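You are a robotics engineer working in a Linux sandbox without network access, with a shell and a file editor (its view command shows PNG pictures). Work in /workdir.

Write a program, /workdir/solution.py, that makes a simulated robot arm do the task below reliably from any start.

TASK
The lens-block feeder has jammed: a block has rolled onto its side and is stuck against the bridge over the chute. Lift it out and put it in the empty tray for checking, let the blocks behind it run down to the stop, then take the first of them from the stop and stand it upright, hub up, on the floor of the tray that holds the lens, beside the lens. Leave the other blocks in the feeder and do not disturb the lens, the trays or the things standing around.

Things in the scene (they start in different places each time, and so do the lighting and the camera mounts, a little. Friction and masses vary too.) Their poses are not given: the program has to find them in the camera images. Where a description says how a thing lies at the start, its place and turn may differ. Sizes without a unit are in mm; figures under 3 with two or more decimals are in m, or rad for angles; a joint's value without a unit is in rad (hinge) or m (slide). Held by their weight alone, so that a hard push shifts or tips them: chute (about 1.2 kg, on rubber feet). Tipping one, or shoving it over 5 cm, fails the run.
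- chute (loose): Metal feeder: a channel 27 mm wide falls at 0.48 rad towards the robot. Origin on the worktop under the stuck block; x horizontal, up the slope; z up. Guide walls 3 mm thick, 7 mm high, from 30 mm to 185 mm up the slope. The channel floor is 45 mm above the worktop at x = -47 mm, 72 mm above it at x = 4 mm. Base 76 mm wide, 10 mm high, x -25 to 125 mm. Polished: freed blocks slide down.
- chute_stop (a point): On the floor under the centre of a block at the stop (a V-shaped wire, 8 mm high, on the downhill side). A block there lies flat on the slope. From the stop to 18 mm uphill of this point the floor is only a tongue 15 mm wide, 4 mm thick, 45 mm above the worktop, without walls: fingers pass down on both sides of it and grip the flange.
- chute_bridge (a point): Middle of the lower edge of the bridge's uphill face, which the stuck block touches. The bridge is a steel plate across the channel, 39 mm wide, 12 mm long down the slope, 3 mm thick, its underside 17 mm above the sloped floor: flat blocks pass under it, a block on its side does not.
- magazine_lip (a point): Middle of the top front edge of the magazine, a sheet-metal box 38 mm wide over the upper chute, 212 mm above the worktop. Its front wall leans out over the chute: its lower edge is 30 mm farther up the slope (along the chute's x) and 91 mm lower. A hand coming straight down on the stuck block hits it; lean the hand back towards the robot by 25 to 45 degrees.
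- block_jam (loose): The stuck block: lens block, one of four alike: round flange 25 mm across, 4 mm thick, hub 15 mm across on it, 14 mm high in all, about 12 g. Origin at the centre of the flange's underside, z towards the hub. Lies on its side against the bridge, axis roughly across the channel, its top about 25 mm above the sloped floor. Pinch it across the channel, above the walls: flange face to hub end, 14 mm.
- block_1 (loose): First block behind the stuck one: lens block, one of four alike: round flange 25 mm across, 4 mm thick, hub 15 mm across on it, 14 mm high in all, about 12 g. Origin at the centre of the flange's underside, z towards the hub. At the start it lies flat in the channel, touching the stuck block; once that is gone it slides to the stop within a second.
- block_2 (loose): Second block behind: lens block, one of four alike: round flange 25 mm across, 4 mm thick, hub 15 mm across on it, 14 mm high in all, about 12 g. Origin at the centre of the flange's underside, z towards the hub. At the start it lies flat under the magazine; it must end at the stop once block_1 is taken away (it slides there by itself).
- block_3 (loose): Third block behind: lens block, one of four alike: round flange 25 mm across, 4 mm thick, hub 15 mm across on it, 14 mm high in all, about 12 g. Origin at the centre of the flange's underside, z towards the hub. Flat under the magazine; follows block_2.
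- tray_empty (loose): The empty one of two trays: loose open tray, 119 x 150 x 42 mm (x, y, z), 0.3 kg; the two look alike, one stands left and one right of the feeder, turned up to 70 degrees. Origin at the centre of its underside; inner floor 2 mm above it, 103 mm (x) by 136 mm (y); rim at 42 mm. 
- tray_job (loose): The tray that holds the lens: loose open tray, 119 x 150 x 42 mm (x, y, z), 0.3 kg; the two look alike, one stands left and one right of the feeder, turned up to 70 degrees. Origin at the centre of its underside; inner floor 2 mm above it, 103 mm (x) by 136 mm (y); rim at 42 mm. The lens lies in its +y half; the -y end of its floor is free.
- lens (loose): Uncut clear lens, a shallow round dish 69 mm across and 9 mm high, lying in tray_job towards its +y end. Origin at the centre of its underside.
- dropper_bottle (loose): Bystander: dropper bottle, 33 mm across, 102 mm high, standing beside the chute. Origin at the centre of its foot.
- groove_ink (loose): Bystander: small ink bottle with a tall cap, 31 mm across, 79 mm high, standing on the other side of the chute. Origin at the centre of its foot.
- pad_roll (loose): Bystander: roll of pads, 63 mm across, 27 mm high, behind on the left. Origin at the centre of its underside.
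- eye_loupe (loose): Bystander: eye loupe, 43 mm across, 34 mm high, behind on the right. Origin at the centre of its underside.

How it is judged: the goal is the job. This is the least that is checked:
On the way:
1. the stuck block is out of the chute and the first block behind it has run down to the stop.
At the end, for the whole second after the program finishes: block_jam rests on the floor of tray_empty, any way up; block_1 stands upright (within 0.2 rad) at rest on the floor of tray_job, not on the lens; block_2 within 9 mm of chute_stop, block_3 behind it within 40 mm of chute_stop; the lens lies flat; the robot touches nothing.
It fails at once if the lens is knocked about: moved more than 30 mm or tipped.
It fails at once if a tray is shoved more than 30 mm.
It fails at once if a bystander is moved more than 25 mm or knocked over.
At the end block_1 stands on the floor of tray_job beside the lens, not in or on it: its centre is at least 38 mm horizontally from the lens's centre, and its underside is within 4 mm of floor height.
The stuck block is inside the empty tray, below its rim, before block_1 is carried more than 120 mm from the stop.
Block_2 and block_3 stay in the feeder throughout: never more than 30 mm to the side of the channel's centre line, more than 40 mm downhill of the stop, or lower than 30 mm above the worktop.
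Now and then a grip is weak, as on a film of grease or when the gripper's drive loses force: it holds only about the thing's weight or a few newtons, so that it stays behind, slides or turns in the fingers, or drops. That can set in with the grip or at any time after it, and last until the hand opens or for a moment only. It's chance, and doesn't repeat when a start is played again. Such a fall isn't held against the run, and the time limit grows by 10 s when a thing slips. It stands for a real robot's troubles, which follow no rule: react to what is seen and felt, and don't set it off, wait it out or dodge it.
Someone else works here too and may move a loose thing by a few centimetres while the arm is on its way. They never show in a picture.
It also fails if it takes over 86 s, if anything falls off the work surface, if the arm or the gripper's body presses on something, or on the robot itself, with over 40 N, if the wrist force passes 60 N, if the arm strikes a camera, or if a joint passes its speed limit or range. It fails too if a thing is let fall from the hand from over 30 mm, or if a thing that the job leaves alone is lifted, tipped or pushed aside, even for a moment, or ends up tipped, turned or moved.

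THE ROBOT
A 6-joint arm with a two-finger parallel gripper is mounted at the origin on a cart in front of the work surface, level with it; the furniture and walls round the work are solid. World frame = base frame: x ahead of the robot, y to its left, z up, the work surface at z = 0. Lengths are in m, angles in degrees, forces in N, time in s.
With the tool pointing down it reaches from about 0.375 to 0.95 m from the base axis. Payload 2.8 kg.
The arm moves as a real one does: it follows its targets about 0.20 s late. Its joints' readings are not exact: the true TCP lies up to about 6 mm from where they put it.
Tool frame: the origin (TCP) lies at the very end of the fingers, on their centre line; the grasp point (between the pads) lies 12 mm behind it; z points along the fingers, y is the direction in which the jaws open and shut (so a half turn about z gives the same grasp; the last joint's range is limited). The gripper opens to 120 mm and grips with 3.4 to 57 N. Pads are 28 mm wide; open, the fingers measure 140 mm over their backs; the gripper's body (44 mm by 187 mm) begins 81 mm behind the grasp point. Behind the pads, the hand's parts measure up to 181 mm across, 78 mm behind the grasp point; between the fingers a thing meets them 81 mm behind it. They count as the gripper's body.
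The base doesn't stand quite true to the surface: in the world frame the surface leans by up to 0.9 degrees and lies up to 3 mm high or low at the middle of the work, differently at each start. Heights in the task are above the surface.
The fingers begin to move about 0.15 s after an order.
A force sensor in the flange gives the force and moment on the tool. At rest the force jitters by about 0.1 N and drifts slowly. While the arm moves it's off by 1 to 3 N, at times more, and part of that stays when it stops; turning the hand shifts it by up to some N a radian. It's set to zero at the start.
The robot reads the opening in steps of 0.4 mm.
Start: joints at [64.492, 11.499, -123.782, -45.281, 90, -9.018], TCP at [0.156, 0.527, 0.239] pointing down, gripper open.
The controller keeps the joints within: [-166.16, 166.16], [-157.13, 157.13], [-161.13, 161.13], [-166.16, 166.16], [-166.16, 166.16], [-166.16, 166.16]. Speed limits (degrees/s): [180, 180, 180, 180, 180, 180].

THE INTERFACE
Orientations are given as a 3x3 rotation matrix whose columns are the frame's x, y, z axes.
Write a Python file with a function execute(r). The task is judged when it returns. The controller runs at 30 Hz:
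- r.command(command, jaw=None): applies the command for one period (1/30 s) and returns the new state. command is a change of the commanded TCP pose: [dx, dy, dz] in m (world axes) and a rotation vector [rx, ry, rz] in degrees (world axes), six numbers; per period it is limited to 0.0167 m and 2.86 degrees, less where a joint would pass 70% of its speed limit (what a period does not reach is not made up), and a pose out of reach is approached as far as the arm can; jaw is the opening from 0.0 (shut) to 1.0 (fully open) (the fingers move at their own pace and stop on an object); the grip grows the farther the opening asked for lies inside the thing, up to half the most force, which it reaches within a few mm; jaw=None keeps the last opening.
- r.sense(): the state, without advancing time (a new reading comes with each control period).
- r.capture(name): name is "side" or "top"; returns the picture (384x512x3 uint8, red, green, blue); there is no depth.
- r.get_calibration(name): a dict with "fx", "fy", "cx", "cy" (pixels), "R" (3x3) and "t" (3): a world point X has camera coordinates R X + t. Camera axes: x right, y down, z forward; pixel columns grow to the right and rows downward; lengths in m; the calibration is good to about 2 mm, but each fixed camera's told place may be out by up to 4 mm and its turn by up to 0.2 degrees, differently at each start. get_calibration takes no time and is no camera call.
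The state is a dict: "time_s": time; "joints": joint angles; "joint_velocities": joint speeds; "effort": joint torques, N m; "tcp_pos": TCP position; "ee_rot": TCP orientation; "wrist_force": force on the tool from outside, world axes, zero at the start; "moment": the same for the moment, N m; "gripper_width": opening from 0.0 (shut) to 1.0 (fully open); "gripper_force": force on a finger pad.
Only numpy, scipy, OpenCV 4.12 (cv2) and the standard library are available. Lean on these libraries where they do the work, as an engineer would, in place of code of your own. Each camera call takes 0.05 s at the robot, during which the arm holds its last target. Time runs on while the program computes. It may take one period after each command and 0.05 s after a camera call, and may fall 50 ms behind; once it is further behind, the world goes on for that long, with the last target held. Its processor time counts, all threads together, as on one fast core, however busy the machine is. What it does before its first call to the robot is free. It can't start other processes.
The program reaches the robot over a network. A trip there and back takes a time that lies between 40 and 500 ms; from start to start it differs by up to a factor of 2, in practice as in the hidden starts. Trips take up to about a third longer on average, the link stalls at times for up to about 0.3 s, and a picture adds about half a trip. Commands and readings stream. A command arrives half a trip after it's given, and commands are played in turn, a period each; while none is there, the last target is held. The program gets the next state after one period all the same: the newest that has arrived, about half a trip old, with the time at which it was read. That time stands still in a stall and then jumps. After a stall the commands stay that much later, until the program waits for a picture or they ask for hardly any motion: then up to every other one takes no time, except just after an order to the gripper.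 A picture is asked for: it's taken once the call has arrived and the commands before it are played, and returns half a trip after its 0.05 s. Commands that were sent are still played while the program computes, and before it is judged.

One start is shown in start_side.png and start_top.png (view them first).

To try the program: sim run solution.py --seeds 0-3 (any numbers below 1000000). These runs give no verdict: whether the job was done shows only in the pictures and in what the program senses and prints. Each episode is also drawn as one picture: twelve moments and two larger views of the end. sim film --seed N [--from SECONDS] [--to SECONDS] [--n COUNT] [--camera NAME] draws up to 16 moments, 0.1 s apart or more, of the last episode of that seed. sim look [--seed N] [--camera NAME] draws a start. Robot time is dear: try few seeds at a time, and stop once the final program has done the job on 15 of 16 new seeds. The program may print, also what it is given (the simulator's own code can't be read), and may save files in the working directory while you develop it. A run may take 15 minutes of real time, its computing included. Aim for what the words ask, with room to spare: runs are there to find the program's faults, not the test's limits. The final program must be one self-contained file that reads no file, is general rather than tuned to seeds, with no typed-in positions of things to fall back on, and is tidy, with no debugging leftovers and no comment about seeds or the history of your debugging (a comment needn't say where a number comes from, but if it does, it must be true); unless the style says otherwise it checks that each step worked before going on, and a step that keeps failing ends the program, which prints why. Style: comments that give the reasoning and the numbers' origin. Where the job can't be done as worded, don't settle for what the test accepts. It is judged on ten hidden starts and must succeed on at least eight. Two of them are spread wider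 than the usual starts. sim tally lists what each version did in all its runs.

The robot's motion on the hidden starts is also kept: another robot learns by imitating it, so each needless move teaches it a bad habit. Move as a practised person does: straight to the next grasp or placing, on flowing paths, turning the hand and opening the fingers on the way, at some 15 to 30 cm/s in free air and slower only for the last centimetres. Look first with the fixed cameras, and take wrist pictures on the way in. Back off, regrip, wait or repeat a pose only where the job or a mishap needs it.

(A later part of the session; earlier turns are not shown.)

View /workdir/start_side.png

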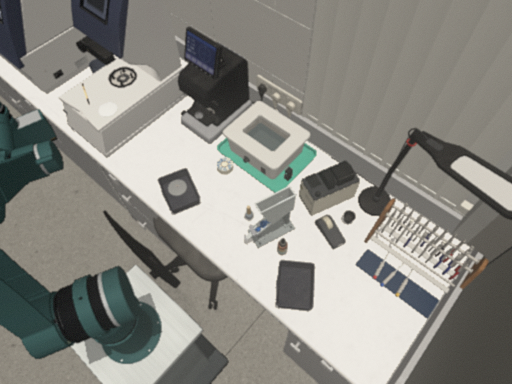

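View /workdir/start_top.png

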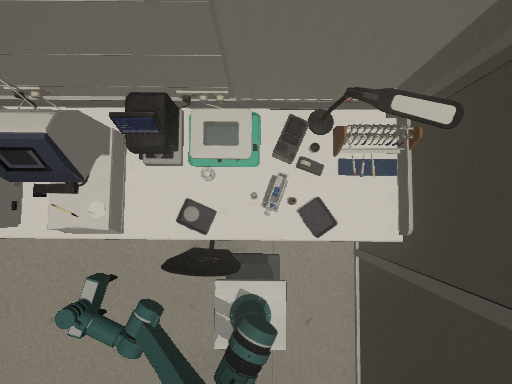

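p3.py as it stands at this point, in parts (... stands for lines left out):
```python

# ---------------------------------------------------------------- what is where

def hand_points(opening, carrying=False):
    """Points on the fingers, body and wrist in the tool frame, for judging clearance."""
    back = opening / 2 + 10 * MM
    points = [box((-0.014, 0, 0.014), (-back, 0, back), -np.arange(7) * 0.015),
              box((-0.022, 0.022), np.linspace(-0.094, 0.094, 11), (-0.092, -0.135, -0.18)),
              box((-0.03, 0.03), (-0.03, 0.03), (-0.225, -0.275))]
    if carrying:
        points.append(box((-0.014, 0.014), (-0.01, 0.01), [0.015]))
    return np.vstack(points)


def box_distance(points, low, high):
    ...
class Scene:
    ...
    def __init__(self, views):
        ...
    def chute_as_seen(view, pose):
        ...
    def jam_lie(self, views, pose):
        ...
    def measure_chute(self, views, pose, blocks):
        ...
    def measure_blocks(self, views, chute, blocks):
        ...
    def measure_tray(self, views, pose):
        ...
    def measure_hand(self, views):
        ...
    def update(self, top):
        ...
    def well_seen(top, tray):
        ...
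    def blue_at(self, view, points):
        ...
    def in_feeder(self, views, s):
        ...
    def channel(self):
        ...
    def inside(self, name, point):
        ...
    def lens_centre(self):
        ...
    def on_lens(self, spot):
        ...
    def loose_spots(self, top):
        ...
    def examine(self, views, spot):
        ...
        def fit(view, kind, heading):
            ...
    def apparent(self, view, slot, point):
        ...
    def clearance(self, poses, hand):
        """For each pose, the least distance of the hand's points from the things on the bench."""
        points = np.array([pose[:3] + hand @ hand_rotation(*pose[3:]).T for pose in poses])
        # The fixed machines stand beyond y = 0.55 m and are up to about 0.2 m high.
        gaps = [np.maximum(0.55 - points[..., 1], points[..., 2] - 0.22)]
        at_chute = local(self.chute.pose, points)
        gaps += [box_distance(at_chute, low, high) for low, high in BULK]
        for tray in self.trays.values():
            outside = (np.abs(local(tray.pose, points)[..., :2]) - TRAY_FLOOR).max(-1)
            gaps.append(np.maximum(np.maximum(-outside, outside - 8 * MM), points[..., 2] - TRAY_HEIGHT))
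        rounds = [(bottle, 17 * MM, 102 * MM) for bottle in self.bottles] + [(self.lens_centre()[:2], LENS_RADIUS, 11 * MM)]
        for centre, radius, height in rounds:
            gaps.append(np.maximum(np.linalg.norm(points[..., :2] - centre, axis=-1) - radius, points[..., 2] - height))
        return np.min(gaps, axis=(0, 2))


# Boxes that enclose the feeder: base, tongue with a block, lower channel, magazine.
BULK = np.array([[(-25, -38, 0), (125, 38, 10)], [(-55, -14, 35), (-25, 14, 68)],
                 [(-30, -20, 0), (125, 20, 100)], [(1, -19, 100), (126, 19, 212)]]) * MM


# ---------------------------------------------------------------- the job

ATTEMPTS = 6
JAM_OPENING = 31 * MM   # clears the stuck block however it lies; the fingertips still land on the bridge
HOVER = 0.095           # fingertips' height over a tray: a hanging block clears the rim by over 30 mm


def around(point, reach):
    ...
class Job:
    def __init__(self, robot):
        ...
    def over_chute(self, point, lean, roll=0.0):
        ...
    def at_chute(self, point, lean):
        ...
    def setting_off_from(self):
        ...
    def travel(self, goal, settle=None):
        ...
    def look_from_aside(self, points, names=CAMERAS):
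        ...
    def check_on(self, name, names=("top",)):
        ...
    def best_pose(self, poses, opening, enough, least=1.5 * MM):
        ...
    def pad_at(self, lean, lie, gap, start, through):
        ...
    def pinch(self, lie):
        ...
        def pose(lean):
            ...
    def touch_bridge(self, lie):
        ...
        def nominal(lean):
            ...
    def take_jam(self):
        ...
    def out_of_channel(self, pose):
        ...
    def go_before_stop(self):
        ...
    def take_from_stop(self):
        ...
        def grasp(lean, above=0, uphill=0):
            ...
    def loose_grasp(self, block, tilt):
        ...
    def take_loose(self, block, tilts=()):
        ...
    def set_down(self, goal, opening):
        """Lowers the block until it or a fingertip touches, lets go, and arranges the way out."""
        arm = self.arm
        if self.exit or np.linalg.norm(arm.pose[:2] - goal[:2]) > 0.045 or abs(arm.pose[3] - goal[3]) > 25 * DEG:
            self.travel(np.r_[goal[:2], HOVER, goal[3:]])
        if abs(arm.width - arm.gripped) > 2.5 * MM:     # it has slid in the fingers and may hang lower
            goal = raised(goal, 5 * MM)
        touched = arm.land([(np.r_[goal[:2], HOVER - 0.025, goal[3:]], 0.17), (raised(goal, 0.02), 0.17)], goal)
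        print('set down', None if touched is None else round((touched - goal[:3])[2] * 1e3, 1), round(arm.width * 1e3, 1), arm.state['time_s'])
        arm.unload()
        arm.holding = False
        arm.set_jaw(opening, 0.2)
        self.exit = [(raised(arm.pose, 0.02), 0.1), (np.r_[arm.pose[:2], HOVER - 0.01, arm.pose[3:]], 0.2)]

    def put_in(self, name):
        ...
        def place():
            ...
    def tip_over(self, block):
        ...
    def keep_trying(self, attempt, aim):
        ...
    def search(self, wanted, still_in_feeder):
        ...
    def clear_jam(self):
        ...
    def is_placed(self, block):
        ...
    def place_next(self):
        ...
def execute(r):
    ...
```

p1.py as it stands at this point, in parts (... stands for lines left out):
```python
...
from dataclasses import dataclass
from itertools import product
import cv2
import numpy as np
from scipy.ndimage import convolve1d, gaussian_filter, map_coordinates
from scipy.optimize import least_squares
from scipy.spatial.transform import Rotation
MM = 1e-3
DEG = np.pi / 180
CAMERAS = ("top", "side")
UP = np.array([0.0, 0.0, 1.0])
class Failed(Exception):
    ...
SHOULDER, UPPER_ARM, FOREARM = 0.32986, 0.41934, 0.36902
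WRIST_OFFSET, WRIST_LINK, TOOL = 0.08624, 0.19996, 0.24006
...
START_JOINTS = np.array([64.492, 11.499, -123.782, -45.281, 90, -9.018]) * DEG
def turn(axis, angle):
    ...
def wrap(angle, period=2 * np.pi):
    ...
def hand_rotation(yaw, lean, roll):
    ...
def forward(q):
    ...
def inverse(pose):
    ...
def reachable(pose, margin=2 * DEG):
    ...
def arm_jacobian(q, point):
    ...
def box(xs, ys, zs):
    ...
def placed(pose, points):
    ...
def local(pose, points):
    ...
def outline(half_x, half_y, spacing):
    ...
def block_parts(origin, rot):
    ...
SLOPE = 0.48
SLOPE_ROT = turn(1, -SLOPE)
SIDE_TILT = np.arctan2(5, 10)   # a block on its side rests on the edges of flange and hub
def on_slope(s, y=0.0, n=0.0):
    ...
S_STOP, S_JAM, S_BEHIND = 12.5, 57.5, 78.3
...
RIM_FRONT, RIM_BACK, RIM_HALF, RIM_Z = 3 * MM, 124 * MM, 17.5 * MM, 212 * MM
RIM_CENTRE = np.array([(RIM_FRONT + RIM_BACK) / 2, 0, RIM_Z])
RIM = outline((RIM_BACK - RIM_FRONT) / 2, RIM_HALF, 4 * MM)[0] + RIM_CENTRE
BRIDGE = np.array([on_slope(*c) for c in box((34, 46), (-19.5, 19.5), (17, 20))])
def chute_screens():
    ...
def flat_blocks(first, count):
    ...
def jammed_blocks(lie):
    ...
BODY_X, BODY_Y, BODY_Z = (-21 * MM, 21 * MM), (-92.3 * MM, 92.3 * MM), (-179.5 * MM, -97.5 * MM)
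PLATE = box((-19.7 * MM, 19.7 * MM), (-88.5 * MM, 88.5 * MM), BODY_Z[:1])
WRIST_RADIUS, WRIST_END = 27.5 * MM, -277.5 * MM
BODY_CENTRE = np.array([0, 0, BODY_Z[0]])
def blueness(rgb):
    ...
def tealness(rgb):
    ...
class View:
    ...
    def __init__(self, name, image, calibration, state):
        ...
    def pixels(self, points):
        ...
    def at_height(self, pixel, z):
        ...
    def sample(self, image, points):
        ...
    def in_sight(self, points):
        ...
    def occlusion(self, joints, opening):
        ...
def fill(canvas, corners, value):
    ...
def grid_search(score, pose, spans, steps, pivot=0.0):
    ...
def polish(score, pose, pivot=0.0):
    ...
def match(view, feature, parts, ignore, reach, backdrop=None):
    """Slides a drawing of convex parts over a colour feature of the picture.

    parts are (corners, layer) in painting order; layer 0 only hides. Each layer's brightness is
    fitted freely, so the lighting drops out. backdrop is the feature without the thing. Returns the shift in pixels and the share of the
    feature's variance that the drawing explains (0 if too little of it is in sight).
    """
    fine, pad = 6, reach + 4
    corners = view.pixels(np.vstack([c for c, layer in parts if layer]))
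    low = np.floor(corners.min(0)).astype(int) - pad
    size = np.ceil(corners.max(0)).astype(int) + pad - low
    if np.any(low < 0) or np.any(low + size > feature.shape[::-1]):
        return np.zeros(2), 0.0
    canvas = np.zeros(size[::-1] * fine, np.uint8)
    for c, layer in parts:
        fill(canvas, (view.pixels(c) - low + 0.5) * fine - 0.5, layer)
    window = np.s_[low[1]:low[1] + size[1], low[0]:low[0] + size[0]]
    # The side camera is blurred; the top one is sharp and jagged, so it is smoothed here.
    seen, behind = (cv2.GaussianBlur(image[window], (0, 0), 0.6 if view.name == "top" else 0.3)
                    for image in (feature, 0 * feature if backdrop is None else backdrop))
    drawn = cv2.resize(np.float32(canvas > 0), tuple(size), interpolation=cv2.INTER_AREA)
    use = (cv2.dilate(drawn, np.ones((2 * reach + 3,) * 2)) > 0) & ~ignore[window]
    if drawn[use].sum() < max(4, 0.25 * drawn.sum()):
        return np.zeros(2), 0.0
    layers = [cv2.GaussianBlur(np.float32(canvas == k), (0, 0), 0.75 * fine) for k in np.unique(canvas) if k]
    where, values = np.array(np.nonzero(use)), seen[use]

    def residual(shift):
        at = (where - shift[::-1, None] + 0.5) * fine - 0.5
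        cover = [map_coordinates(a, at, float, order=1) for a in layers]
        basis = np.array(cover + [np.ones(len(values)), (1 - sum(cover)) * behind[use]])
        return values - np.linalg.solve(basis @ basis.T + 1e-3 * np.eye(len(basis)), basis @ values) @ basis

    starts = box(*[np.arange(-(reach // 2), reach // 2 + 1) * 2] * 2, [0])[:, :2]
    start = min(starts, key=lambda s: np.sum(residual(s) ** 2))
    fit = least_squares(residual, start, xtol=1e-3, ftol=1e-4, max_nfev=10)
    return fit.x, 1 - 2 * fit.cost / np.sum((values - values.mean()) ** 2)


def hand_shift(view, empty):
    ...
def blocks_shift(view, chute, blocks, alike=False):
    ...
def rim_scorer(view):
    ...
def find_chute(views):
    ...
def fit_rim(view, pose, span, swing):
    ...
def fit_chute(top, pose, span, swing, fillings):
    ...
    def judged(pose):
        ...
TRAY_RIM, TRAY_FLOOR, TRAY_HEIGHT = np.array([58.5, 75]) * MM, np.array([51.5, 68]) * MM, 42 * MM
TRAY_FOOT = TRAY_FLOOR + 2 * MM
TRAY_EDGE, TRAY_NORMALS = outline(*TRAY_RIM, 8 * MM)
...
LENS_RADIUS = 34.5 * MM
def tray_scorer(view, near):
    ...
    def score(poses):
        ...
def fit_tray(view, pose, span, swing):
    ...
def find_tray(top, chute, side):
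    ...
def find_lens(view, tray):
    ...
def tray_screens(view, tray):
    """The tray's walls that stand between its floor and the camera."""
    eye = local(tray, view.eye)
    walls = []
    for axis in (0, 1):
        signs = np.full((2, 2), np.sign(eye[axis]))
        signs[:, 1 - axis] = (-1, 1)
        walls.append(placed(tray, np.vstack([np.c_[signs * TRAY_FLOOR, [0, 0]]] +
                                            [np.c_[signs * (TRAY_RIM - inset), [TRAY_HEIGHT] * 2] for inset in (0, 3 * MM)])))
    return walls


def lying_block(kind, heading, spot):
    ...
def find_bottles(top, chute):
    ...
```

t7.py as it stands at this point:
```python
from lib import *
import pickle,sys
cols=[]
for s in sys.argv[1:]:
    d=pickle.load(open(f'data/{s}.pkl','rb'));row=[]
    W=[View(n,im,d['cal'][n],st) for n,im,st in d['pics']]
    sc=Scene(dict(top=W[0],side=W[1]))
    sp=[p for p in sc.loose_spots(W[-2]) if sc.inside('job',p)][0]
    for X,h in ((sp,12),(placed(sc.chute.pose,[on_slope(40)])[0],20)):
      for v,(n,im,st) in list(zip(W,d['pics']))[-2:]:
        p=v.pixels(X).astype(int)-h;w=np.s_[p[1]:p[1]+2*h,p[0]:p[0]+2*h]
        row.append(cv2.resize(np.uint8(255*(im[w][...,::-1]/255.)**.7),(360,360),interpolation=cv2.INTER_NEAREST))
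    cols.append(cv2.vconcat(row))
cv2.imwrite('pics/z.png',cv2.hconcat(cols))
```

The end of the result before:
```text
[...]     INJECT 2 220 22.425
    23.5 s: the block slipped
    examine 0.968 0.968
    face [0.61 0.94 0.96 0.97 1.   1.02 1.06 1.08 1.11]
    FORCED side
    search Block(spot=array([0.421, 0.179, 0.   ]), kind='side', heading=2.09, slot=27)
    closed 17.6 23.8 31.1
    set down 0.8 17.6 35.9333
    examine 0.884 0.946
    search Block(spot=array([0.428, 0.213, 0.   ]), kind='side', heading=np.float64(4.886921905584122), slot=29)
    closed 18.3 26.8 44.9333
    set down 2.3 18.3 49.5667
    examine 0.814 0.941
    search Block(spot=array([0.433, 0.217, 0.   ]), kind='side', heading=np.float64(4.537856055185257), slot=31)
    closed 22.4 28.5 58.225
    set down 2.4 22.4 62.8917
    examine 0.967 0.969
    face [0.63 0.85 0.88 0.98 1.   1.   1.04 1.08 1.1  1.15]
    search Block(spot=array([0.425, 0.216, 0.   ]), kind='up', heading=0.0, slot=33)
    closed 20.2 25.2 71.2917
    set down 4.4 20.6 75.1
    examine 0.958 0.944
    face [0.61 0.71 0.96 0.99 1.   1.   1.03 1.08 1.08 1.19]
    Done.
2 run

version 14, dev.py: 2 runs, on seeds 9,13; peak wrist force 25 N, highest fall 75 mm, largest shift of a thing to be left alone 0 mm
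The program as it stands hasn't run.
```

```bash
cd /workdir; mkdir -p bak; cp p?.py bak/; python3 - <<'E'
import re
p1,p2,p3=(open(f'p{i}.py').read() for i in (1,2,3))
def strip(p): return re.sub(r"(?m)^ *print\('(closed|touch|set down|examine|face|search)'.*\n","",p)
p2,p3=strip(p2),strip(p3)
p3=p3.replace("        touched = arm.land([(np.r_[goal[:2], HOVER","        arm.land([(np.r_[goal[:2], HOVER")
bulk=p3[p3.index("# Boxes that enclose the feeder"):p3.index("# ---------------------------------------------------------------- the job")]
p3=p3.replace(bulk,"")
p3=p3.replace("def hand_points(",bulk+"def hand_points(",1)
p3=p3.replace('''        rounds = [(bottle, 17 * MM, 102 * MM) for bottle in self.bottles] + [(self.lens_centre()[:2], LENS_RADIUS, 11 * MM)]
        for centre, radius, height in rounds:''','''        bottles = [(bottle, 17 * MM, 102 * MM) for bottle in self.bottles]
        for centre, radius, height in bottles + [(self.lens_centre()[:2], LENS_RADIUS, 11 * MM)]:''')
p1=p1.replace('''    fitted freely, so the lighting drops out. backdrop is the feature without the thing. Returns the shift in pixels and the share of the
    feature's variance that the drawing explains (0 if too little of it is in sight).''','''    fitted freely, so the lighting drops out. backdrop is the feature without the thing. Returns the
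    shift in pixels and the share of the feature's variance that the drawing explains (0 if too
    little of it is in sight).''')
p1=p1.replace('''        walls.append(placed(tray, np.vstack([np.c_[signs * TRAY_FLOOR, [0, 0]]] +
                                            [np.c_[signs * (TRAY_RIM - inset), [TRAY_HEIGHT] * 2] for inset in (0, 3 * MM)])))''','''        rim = [np.c_[signs * (TRAY_RIM - inset), [TRAY_HEIGHT] * 2] for inset in (0, 3 * MM)]
        walls.append(placed(tray, np.vstack([np.c_[signs * TRAY_FLOOR, [0, 0]], *rim])))''')
for i,p in enumerate((p1,p2,p3)): open(f'p{i+1}.py','w').write(p)
E
cat p1.py > solution.py; echo >> solution.py; cat p2.py >> solution.py; echo >> solution.py; cat p3.py >> solution.py
python3 -m pyflakes solution.py; awk 'length>120{print FILENAME": "FNR": "$0}' solution.py; grep -n "print(" solution.py; grep -n -i -e seed -e debug solution.py
python3 - <<'E'
import re,ast
s=open('/workdir/solution.py').read();t=ast.parse(s)
names=set()
for n in ast.walk(t):
    if isinstance(n,(ast.FunctionDef,ast.ClassDef)):names.add(n.name)
    if isinstance(n,ast.Name) and isinstance(n.ctx,ast.Store):names.add(n.id)
    if isinstance(n,ast.Attribute) and isinstance(n.ctx,ast.Store):names.add(n.attr)
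    if isinstance(n,ast.alias):names.add(n.asname or n.name)
print([n for n in names if len(re.findall(r'\b'+n+r'\b',s))<2])
print(re.findall(r'\n{4,}',s), re.findall(r'[^\n]\n\n?# -----',s))
E
```

```bash
cd /workdir; sim run solution.py --seeds 100-103; sim tally | tail -1
```

```text
781:            print(f"{self.state['time_s']:.1f} s: the grip feels weak; gripping again")
1375:                print(f"{arm.state['time_s']:.1f} s: {mishap}")
1474:        print("Done.")
1476:        print("Giving up:", failure)
['execute']
['\n\n\n\n', '\n\n\n\n'] []
```

```text
seed 100: ran (31.48 s, 1.12 s of it while the program computed)
  peaks (forces smoothed over 0.04 s; joint_speed as a share of its limit): {'wrist_N': 11.68, 'joint_speed': 0.47}
  printed:
    Done.
seed 101: ran (30.59 s, 1.27 s of it while the program computed)
  peaks (forces smoothed over 0.04 s; joint_speed as a share of its limit): {'wrist_N': 14.93, 'joint_speed': 0.41}
  printed:
    Done.
seed 102: ran (30.77 s, 0.47 s of it while the program computed)
  peaks (forces smoothed over 0.04 s; joint_speed as a share of its limit): {'wrist_N': 10.79, 'joint_speed': 0.48}
  printed:
    19.9 s: the grip feels weak; gripping again
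    Done.
seed 103: ran (30.9 s, 1.04 s of it while the program computed)
  peaks (forces smoothed over 0.04 s; joint_speed as a share of its limit): {'wrist_N': 14.41, 'joint_speed': 0.48}
  printed:
    Done.
seed 100 drawn, picture: /workdir/pics/film_73_100.png
seed 101 drawn, picture: /workdir/pics/film_73_101.png
seed 102 drawn, picture: /workdir/pics/film_73_102.png
seed 103 drawn, picture: /workdir/pics/film_73_103.png
4 run
version 15, solution.py as it stands: 4 runs, on seeds 100-103; peak wrist force 15 N, highest fall 3 mm, largest shift of a thing to be left alone 1 mm
```

View /workdir/pics/film_73_100.png

```bash
cd /workdir; python3 -c "
import cv2;print(cv2.imread('pics/film_73_100.png').shape)"; wc -l solution.py; grep -n -B4 -A1 "^# -----" solution.py | head -60
```

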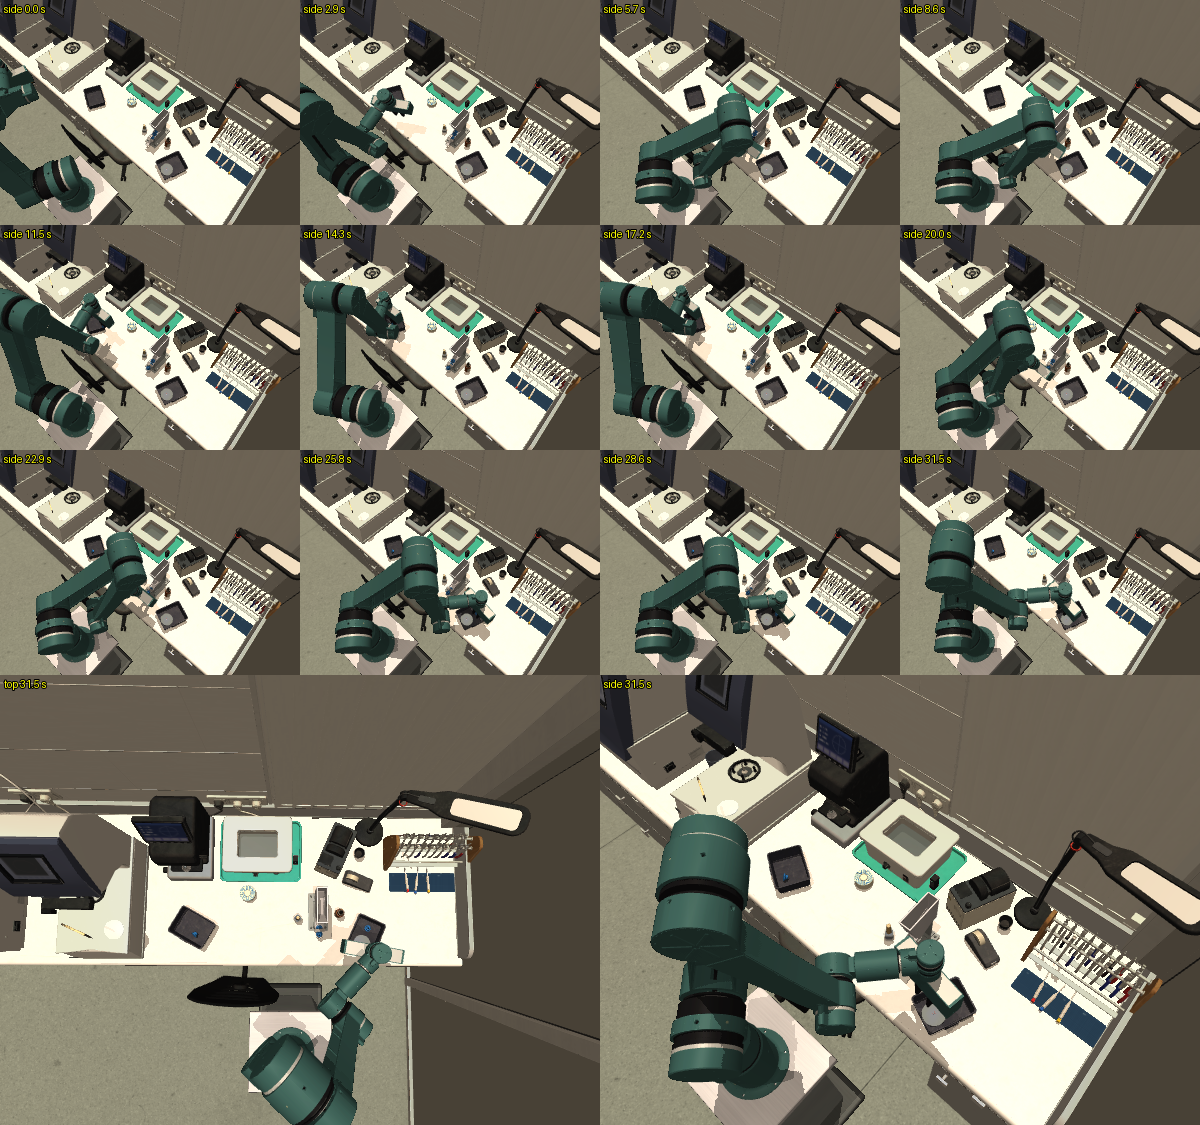

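```text
(1125, 1200, 3)
1476 solution.py
26-class Failed(Exception):
27-    """A step could not be done; the message says why."""
28-
29-
30:# ---------------------------------------------------------------- the arm's geometry
31-
--
96-    points, axes, _ = forward(q)
97-    return np.cross(axes, point - points[[0, 0, 1, 2, 3, 4]]).T
98-
99-
100:# ---------------------------------------------------------------- shapes
101-
--
187-WRIST_RADIUS, WRIST_END = 27.5 * MM, -277.5 * MM
188-BODY_CENTRE = np.array([0, 0, BODY_Z[0]])
189-
190-
191:# ---------------------------------------------------------------- pictures
192-
--
502-    return np.array(bottles)
503-
504-
505-
506:# ---------------------------------------------------------------- from pictures to arm coordinates
507-
--
585-    heading: float
586-    slot: int
587-
588-
589:# ---------------------------------------------------------------- moving
590-
--
793-        return views
794-
795-
796-
797:# ---------------------------------------------------------------- what is where
798-
--
1046-            gaps.append(np.maximum(np.linalg.norm(points[..., :2] - centre, axis=-1) - radius, points[..., 2] - height))
1047-        return np.min(gaps, axis=(0, 2))
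1048-
1049-
1050:# ---------------------------------------------------------------- the job
1051-
```

```bash
cd /workdir; cat > ends.py <<'E'
import cv2,glob,sys,numpy as np
T=[]
for s in sys.argv[1:]:
    f=max(glob.glob(f'pics/film_*_{s}.png'),key=lambda f:int(f.split('_')[1]));im=cv2.imread(f)
    a=im[675+190:675+310,135:435];a=np.uint8(255*(a/255.)**.75);a=cv2.resize(a,None,fx=3,fy=3,interpolation=cv2.INTER_CUBIC)
    cv2.putText(a,s,(5,25),0,.9,(0,0,255),2);T.append(a)
cv2.imwrite('pics/z.png',cv2.vconcat([cv2.hconcat(T[i:i+2]) for i in range(0,len(T),2)]))
E
sim run solution.py --seeds 104-107 | grep -v drawn; sim tally | tail -1; python3 ends.py 100 101 102 103 104 105 106 107
```

View /workdir/pics/z.png

```text
seed 104: ran (31.39 s, 0.83 s of it while the program computed)
  peaks (forces smoothed over 0.04 s; joint_speed as a share of its limit): {'wrist_N': 10.88, 'joint_speed': 0.42}
  printed:
    Done.
seed 105: ran (29.35 s, 0.62 s of it while the program computed)
  peaks (forces smoothed over 0.04 s; joint_speed as a share of its limit): {'wrist_N': 10.83, 'joint_speed': 0.46}
  printed:
    Done.
seed 106: ran (33.75 s, 1.25 s of it while the program computed)
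  peaks (forces smoothed over 0.04 s; joint_speed as a share of its limit): {'wrist_N': 12.77, 'joint_speed': 0.43}
  printed:
    23.4 s: the hand bumped into something
    Done.
seed 107: ran (31.2 s, 0.74 s of it while the program computed)
  peaks (forces smoothed over 0.04 s; joint_speed as a share of its limit): {'wrist_N': 12.55, 'joint_speed': 0.42}
  printed:
    Done.
4 run
version 15, solution.py as it stands: 8 runs, on seeds 100-107; peak wrist force 15 N, highest fall 3 mm, largest shift of a thing to be left alone 2 mm
```

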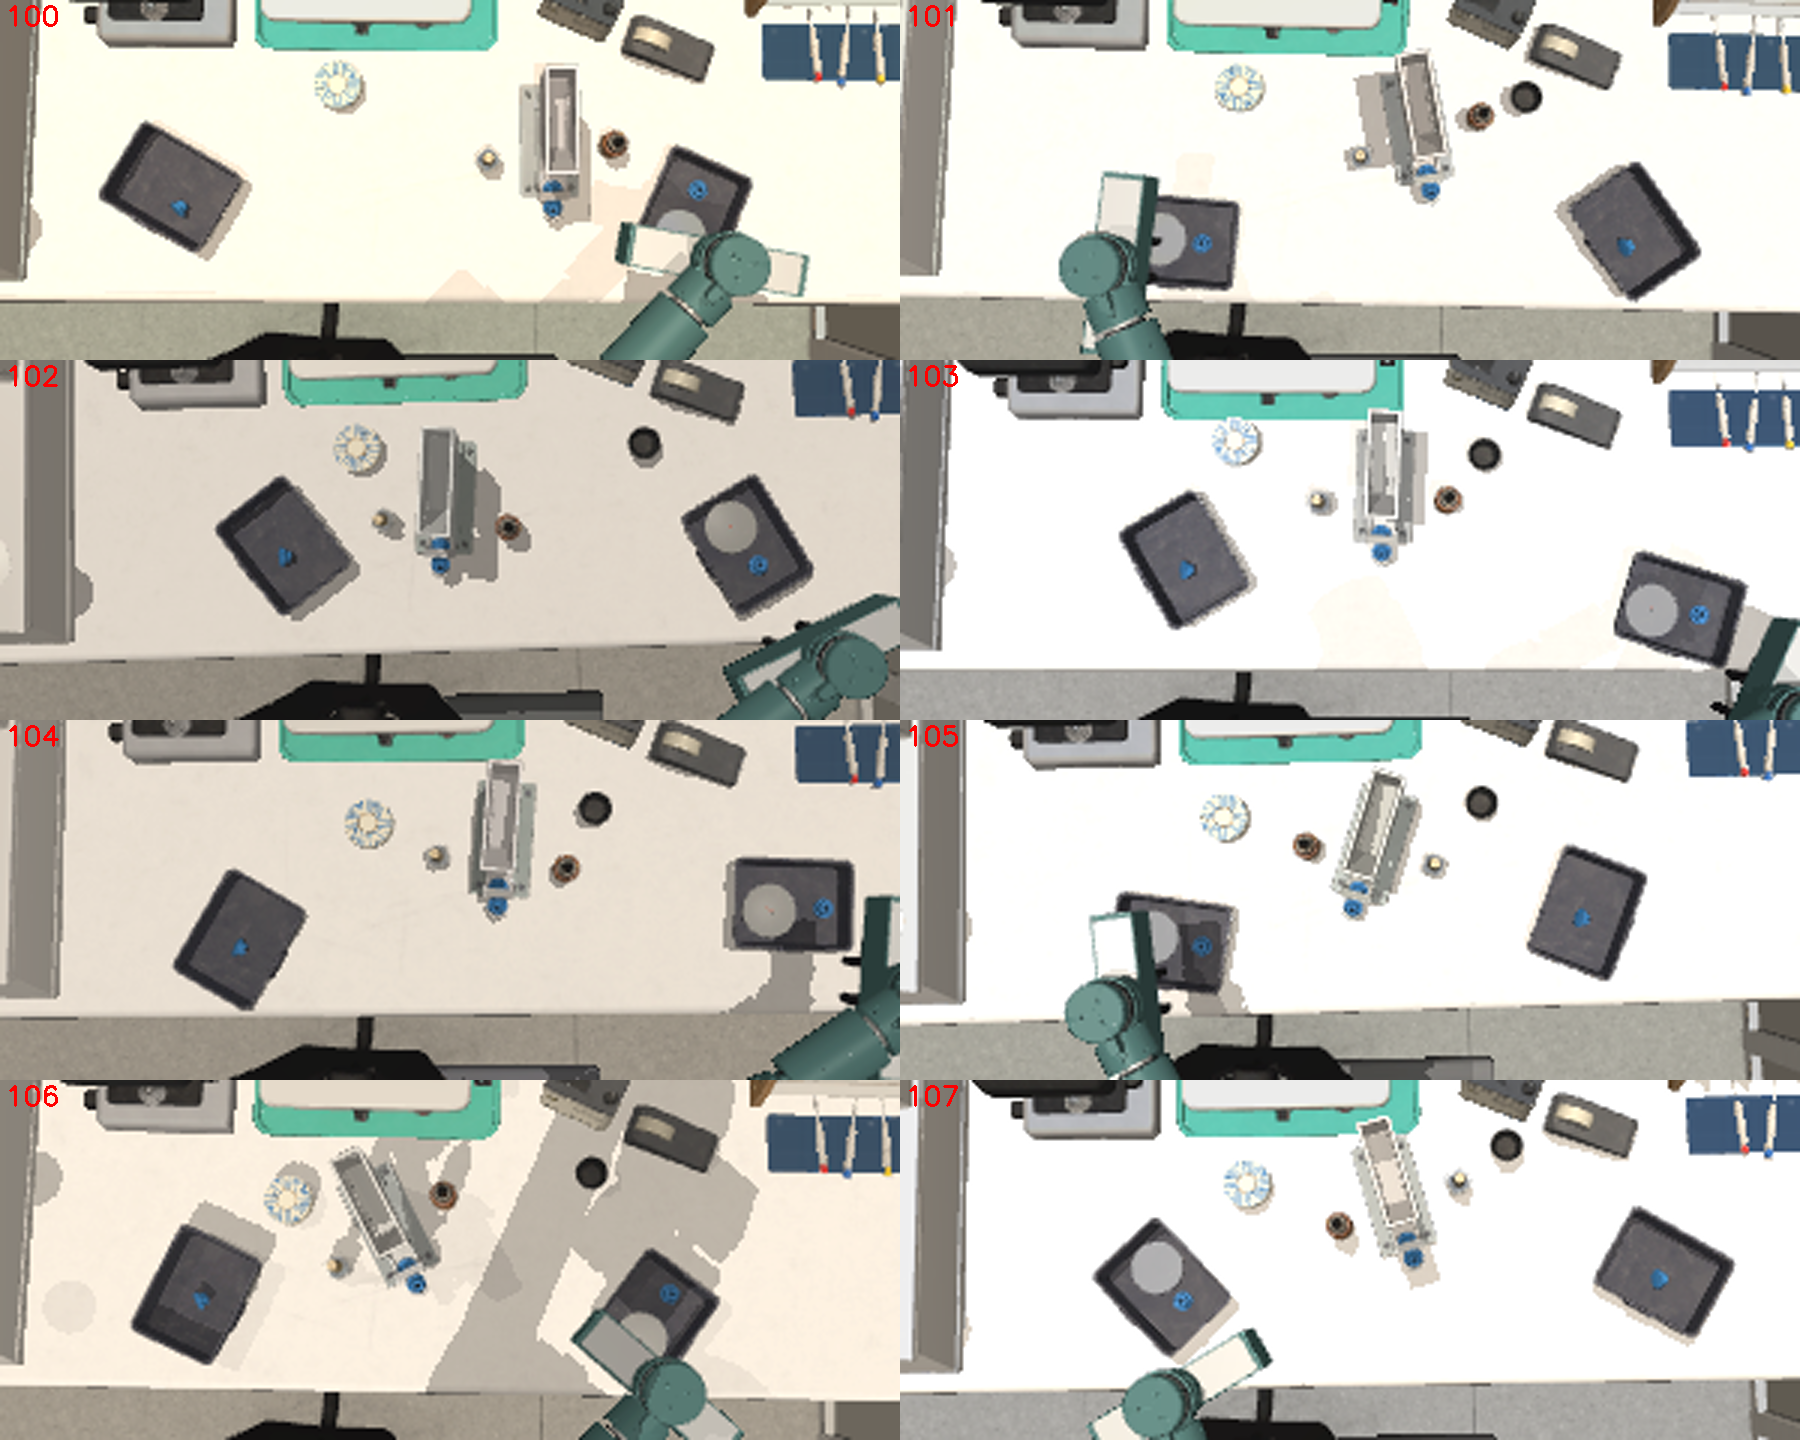

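```bash
cd /workdir; sim film --seed 106 --from 21.6 --to 26.1 --n 16 --camera top; python3 -c "
import cv2,glob,os
f=max(glob.glob('pics/part_*_106.png'),key=os.path.getmtime);im=cv2.imread(f);print(im.shape)
h,w=im.shape[0]//4,im.shape[1]//4
T=[cv2.resize(im[r*h+int(.42*h):r*h+int(.8*h),c*w+int(.33*w):c*w+int(.66*w)],(400,345),interpolation=2) for r in range(4) for c in range(4)]
cv2.imwrite('pics/z.png',cv2.vconcat([cv2.hconcat(T[i:i+4]) for i in range(0,16,4)]))"
```

View /workdir/pics/z.png

```text
picture: /workdir/pics/part_1_106.png
(900, 1200, 3)
```

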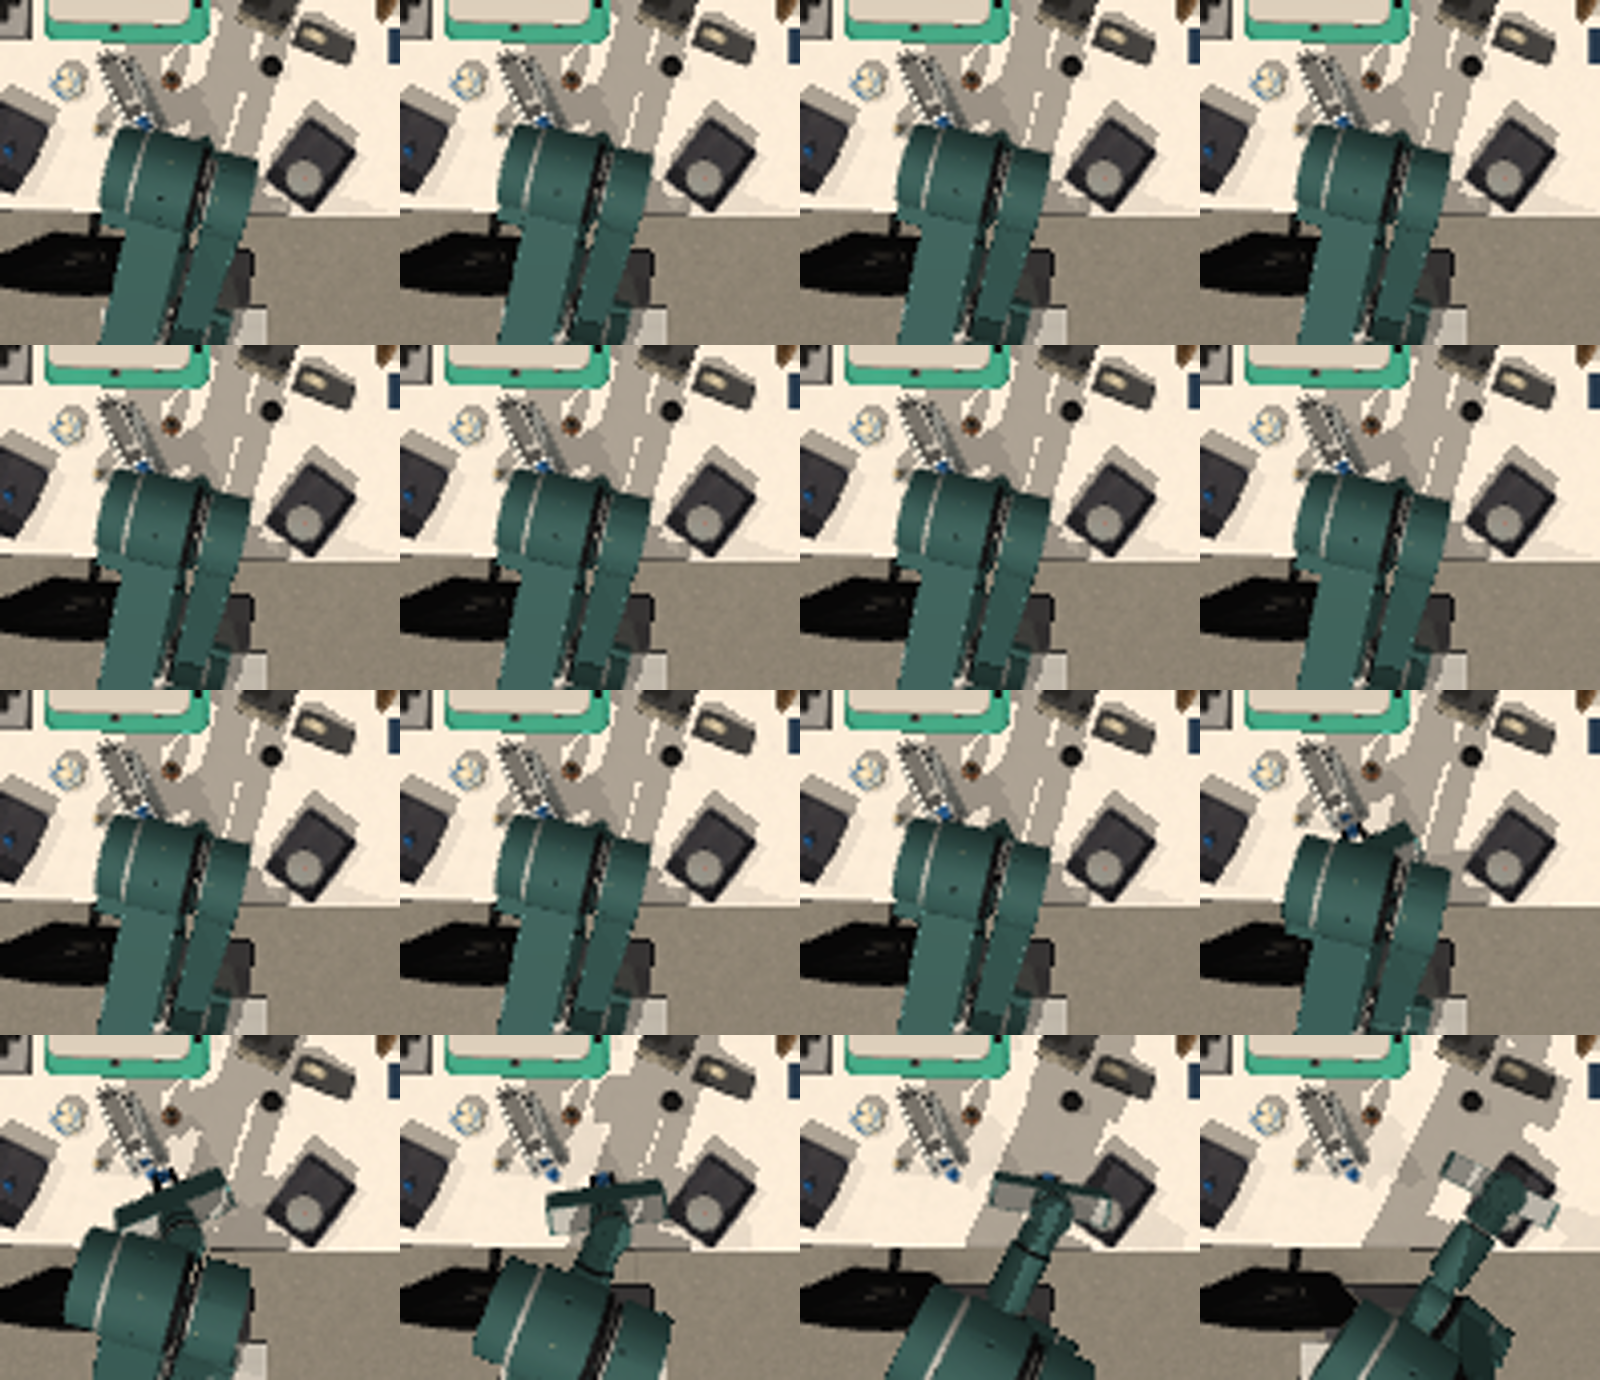

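```bash
cd /workdir; sim run solution.py --seeds 108-111 | grep -v drawn; sim tally | tail -1
```

```text
seed 108: ran (29.36 s, 0.61 s of it while the program computed)
  peaks (forces smoothed over 0.04 s; joint_speed as a share of its limit): {'wrist_N': 13.86, 'joint_speed': 0.42}
  printed:
    Done.
seed 109: ran (29.87 s, 1.67 s of it while the program computed)
  peaks (forces smoothed over 0.04 s; joint_speed as a share of its limit): {'wrist_N': 9.93, 'joint_speed': 0.42}
  printed:
    Done.
seed 110: ran (31.65 s, 0.72 s of it while the program computed)
  peaks (forces smoothed over 0.04 s; joint_speed as a share of its limit): {'wrist_N': 11.19, 'joint_speed': 0.47}
  printed:
    Done.
seed 111: ran (33.24 s, 1.24 s of it while the program computed)
  peaks (forces smoothed over 0.04 s; joint_speed as a share of its limit): {'wrist_N': 11.8, 'joint_speed': 0.46}
  printed:
    Done.
4 run
version 15, solution.py as it stands: 12 runs, on seeds 100-111; peak wrist force 15 N, highest fall 3 mm, largest shift of a thing to be left alone 2 mm
```

```bash
cd /workdir; sim run solution.py --seeds 112-115 | grep -v drawn; sim tally | tail -1; python3 ends.py 108 109 110 111 112 113 114 115
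```

View /workdir/pics/z.png

```text
seed 112: ran (42.59 s, 0.94 s of it while the program computed)
  peaks (forces smoothed over 0.04 s; joint_speed as a share of its limit): {'wrist_N': 8.73, 'joint_speed': 0.45}
  printed:
    23.9 s: the block slipped
    30.8 s: the grip feels weak; gripping again
    Done.
seed 113: ran (32.32 s, 0.72 s of it while the program computed)
  peaks (forces smoothed over 0.04 s; joint_speed as a share of its limit): {'wrist_N': 11.71, 'joint_speed': 0.47}
  printed:
    Done.
seed 114: ran (30.55 s, 1.13 s of it while the program computed)
  peaks (forces smoothed over 0.04 s; joint_speed as a share of its limit): {'wrist_N': 11.16, 'joint_speed': 0.48}
  printed:
    Done.
seed 115: ran (31.91 s, 0.95 s of it while the program computed)
  peaks (forces smoothed over 0.04 s; joint_speed as a share of its limit): {'wrist_N': 10.45, 'joint_speed': 0.42}
  printed:
    Done.
4 run
version 15, solution.py as it stands: 16 runs, on seeds 100-115; peak wrist force 15 N, highest fall 3 mm, largest shift of a thing to be left alone 2 mm
```

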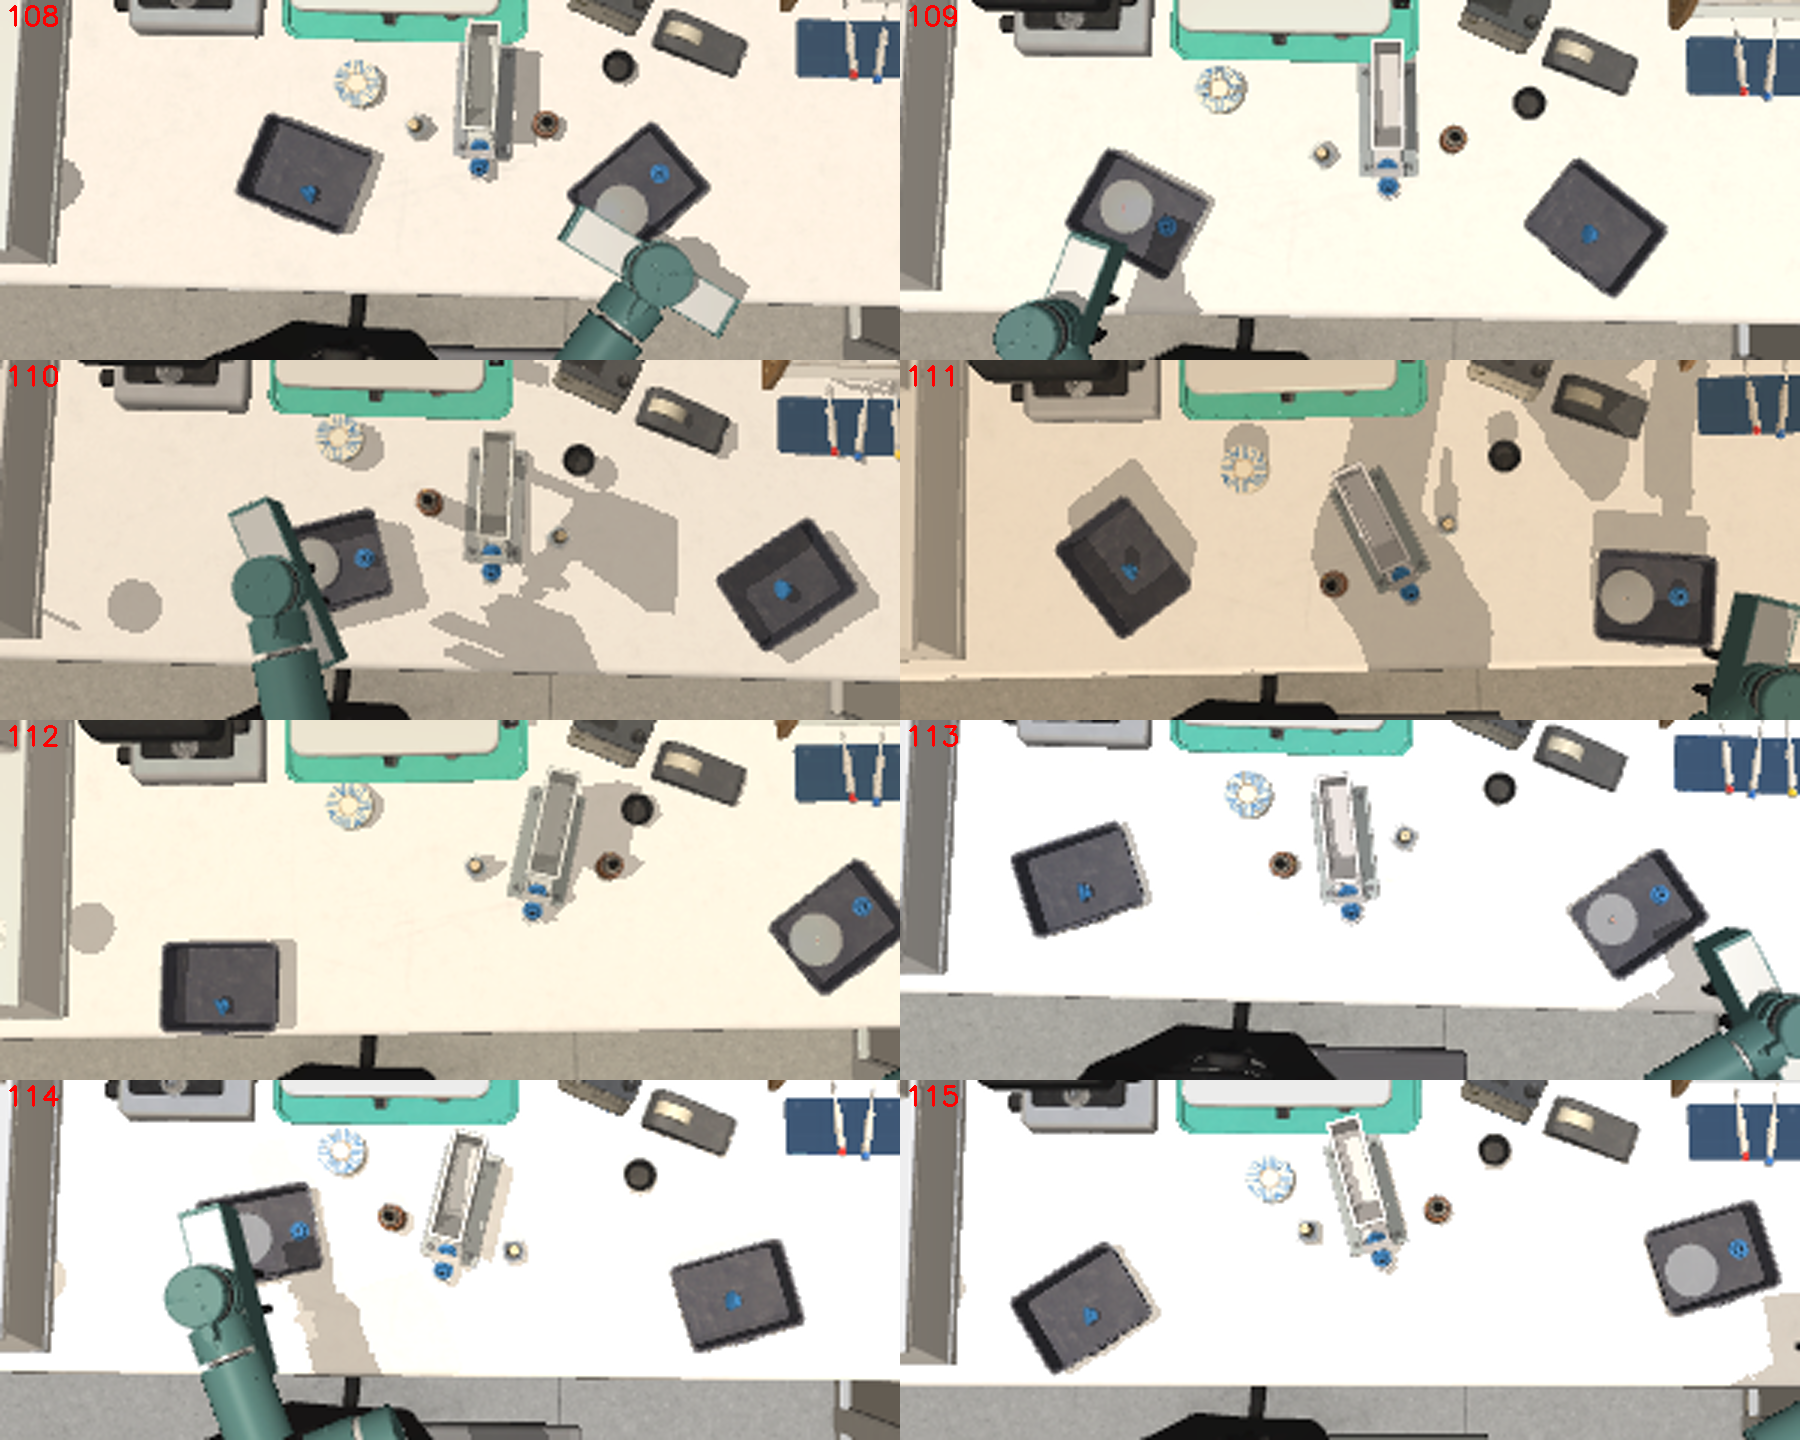

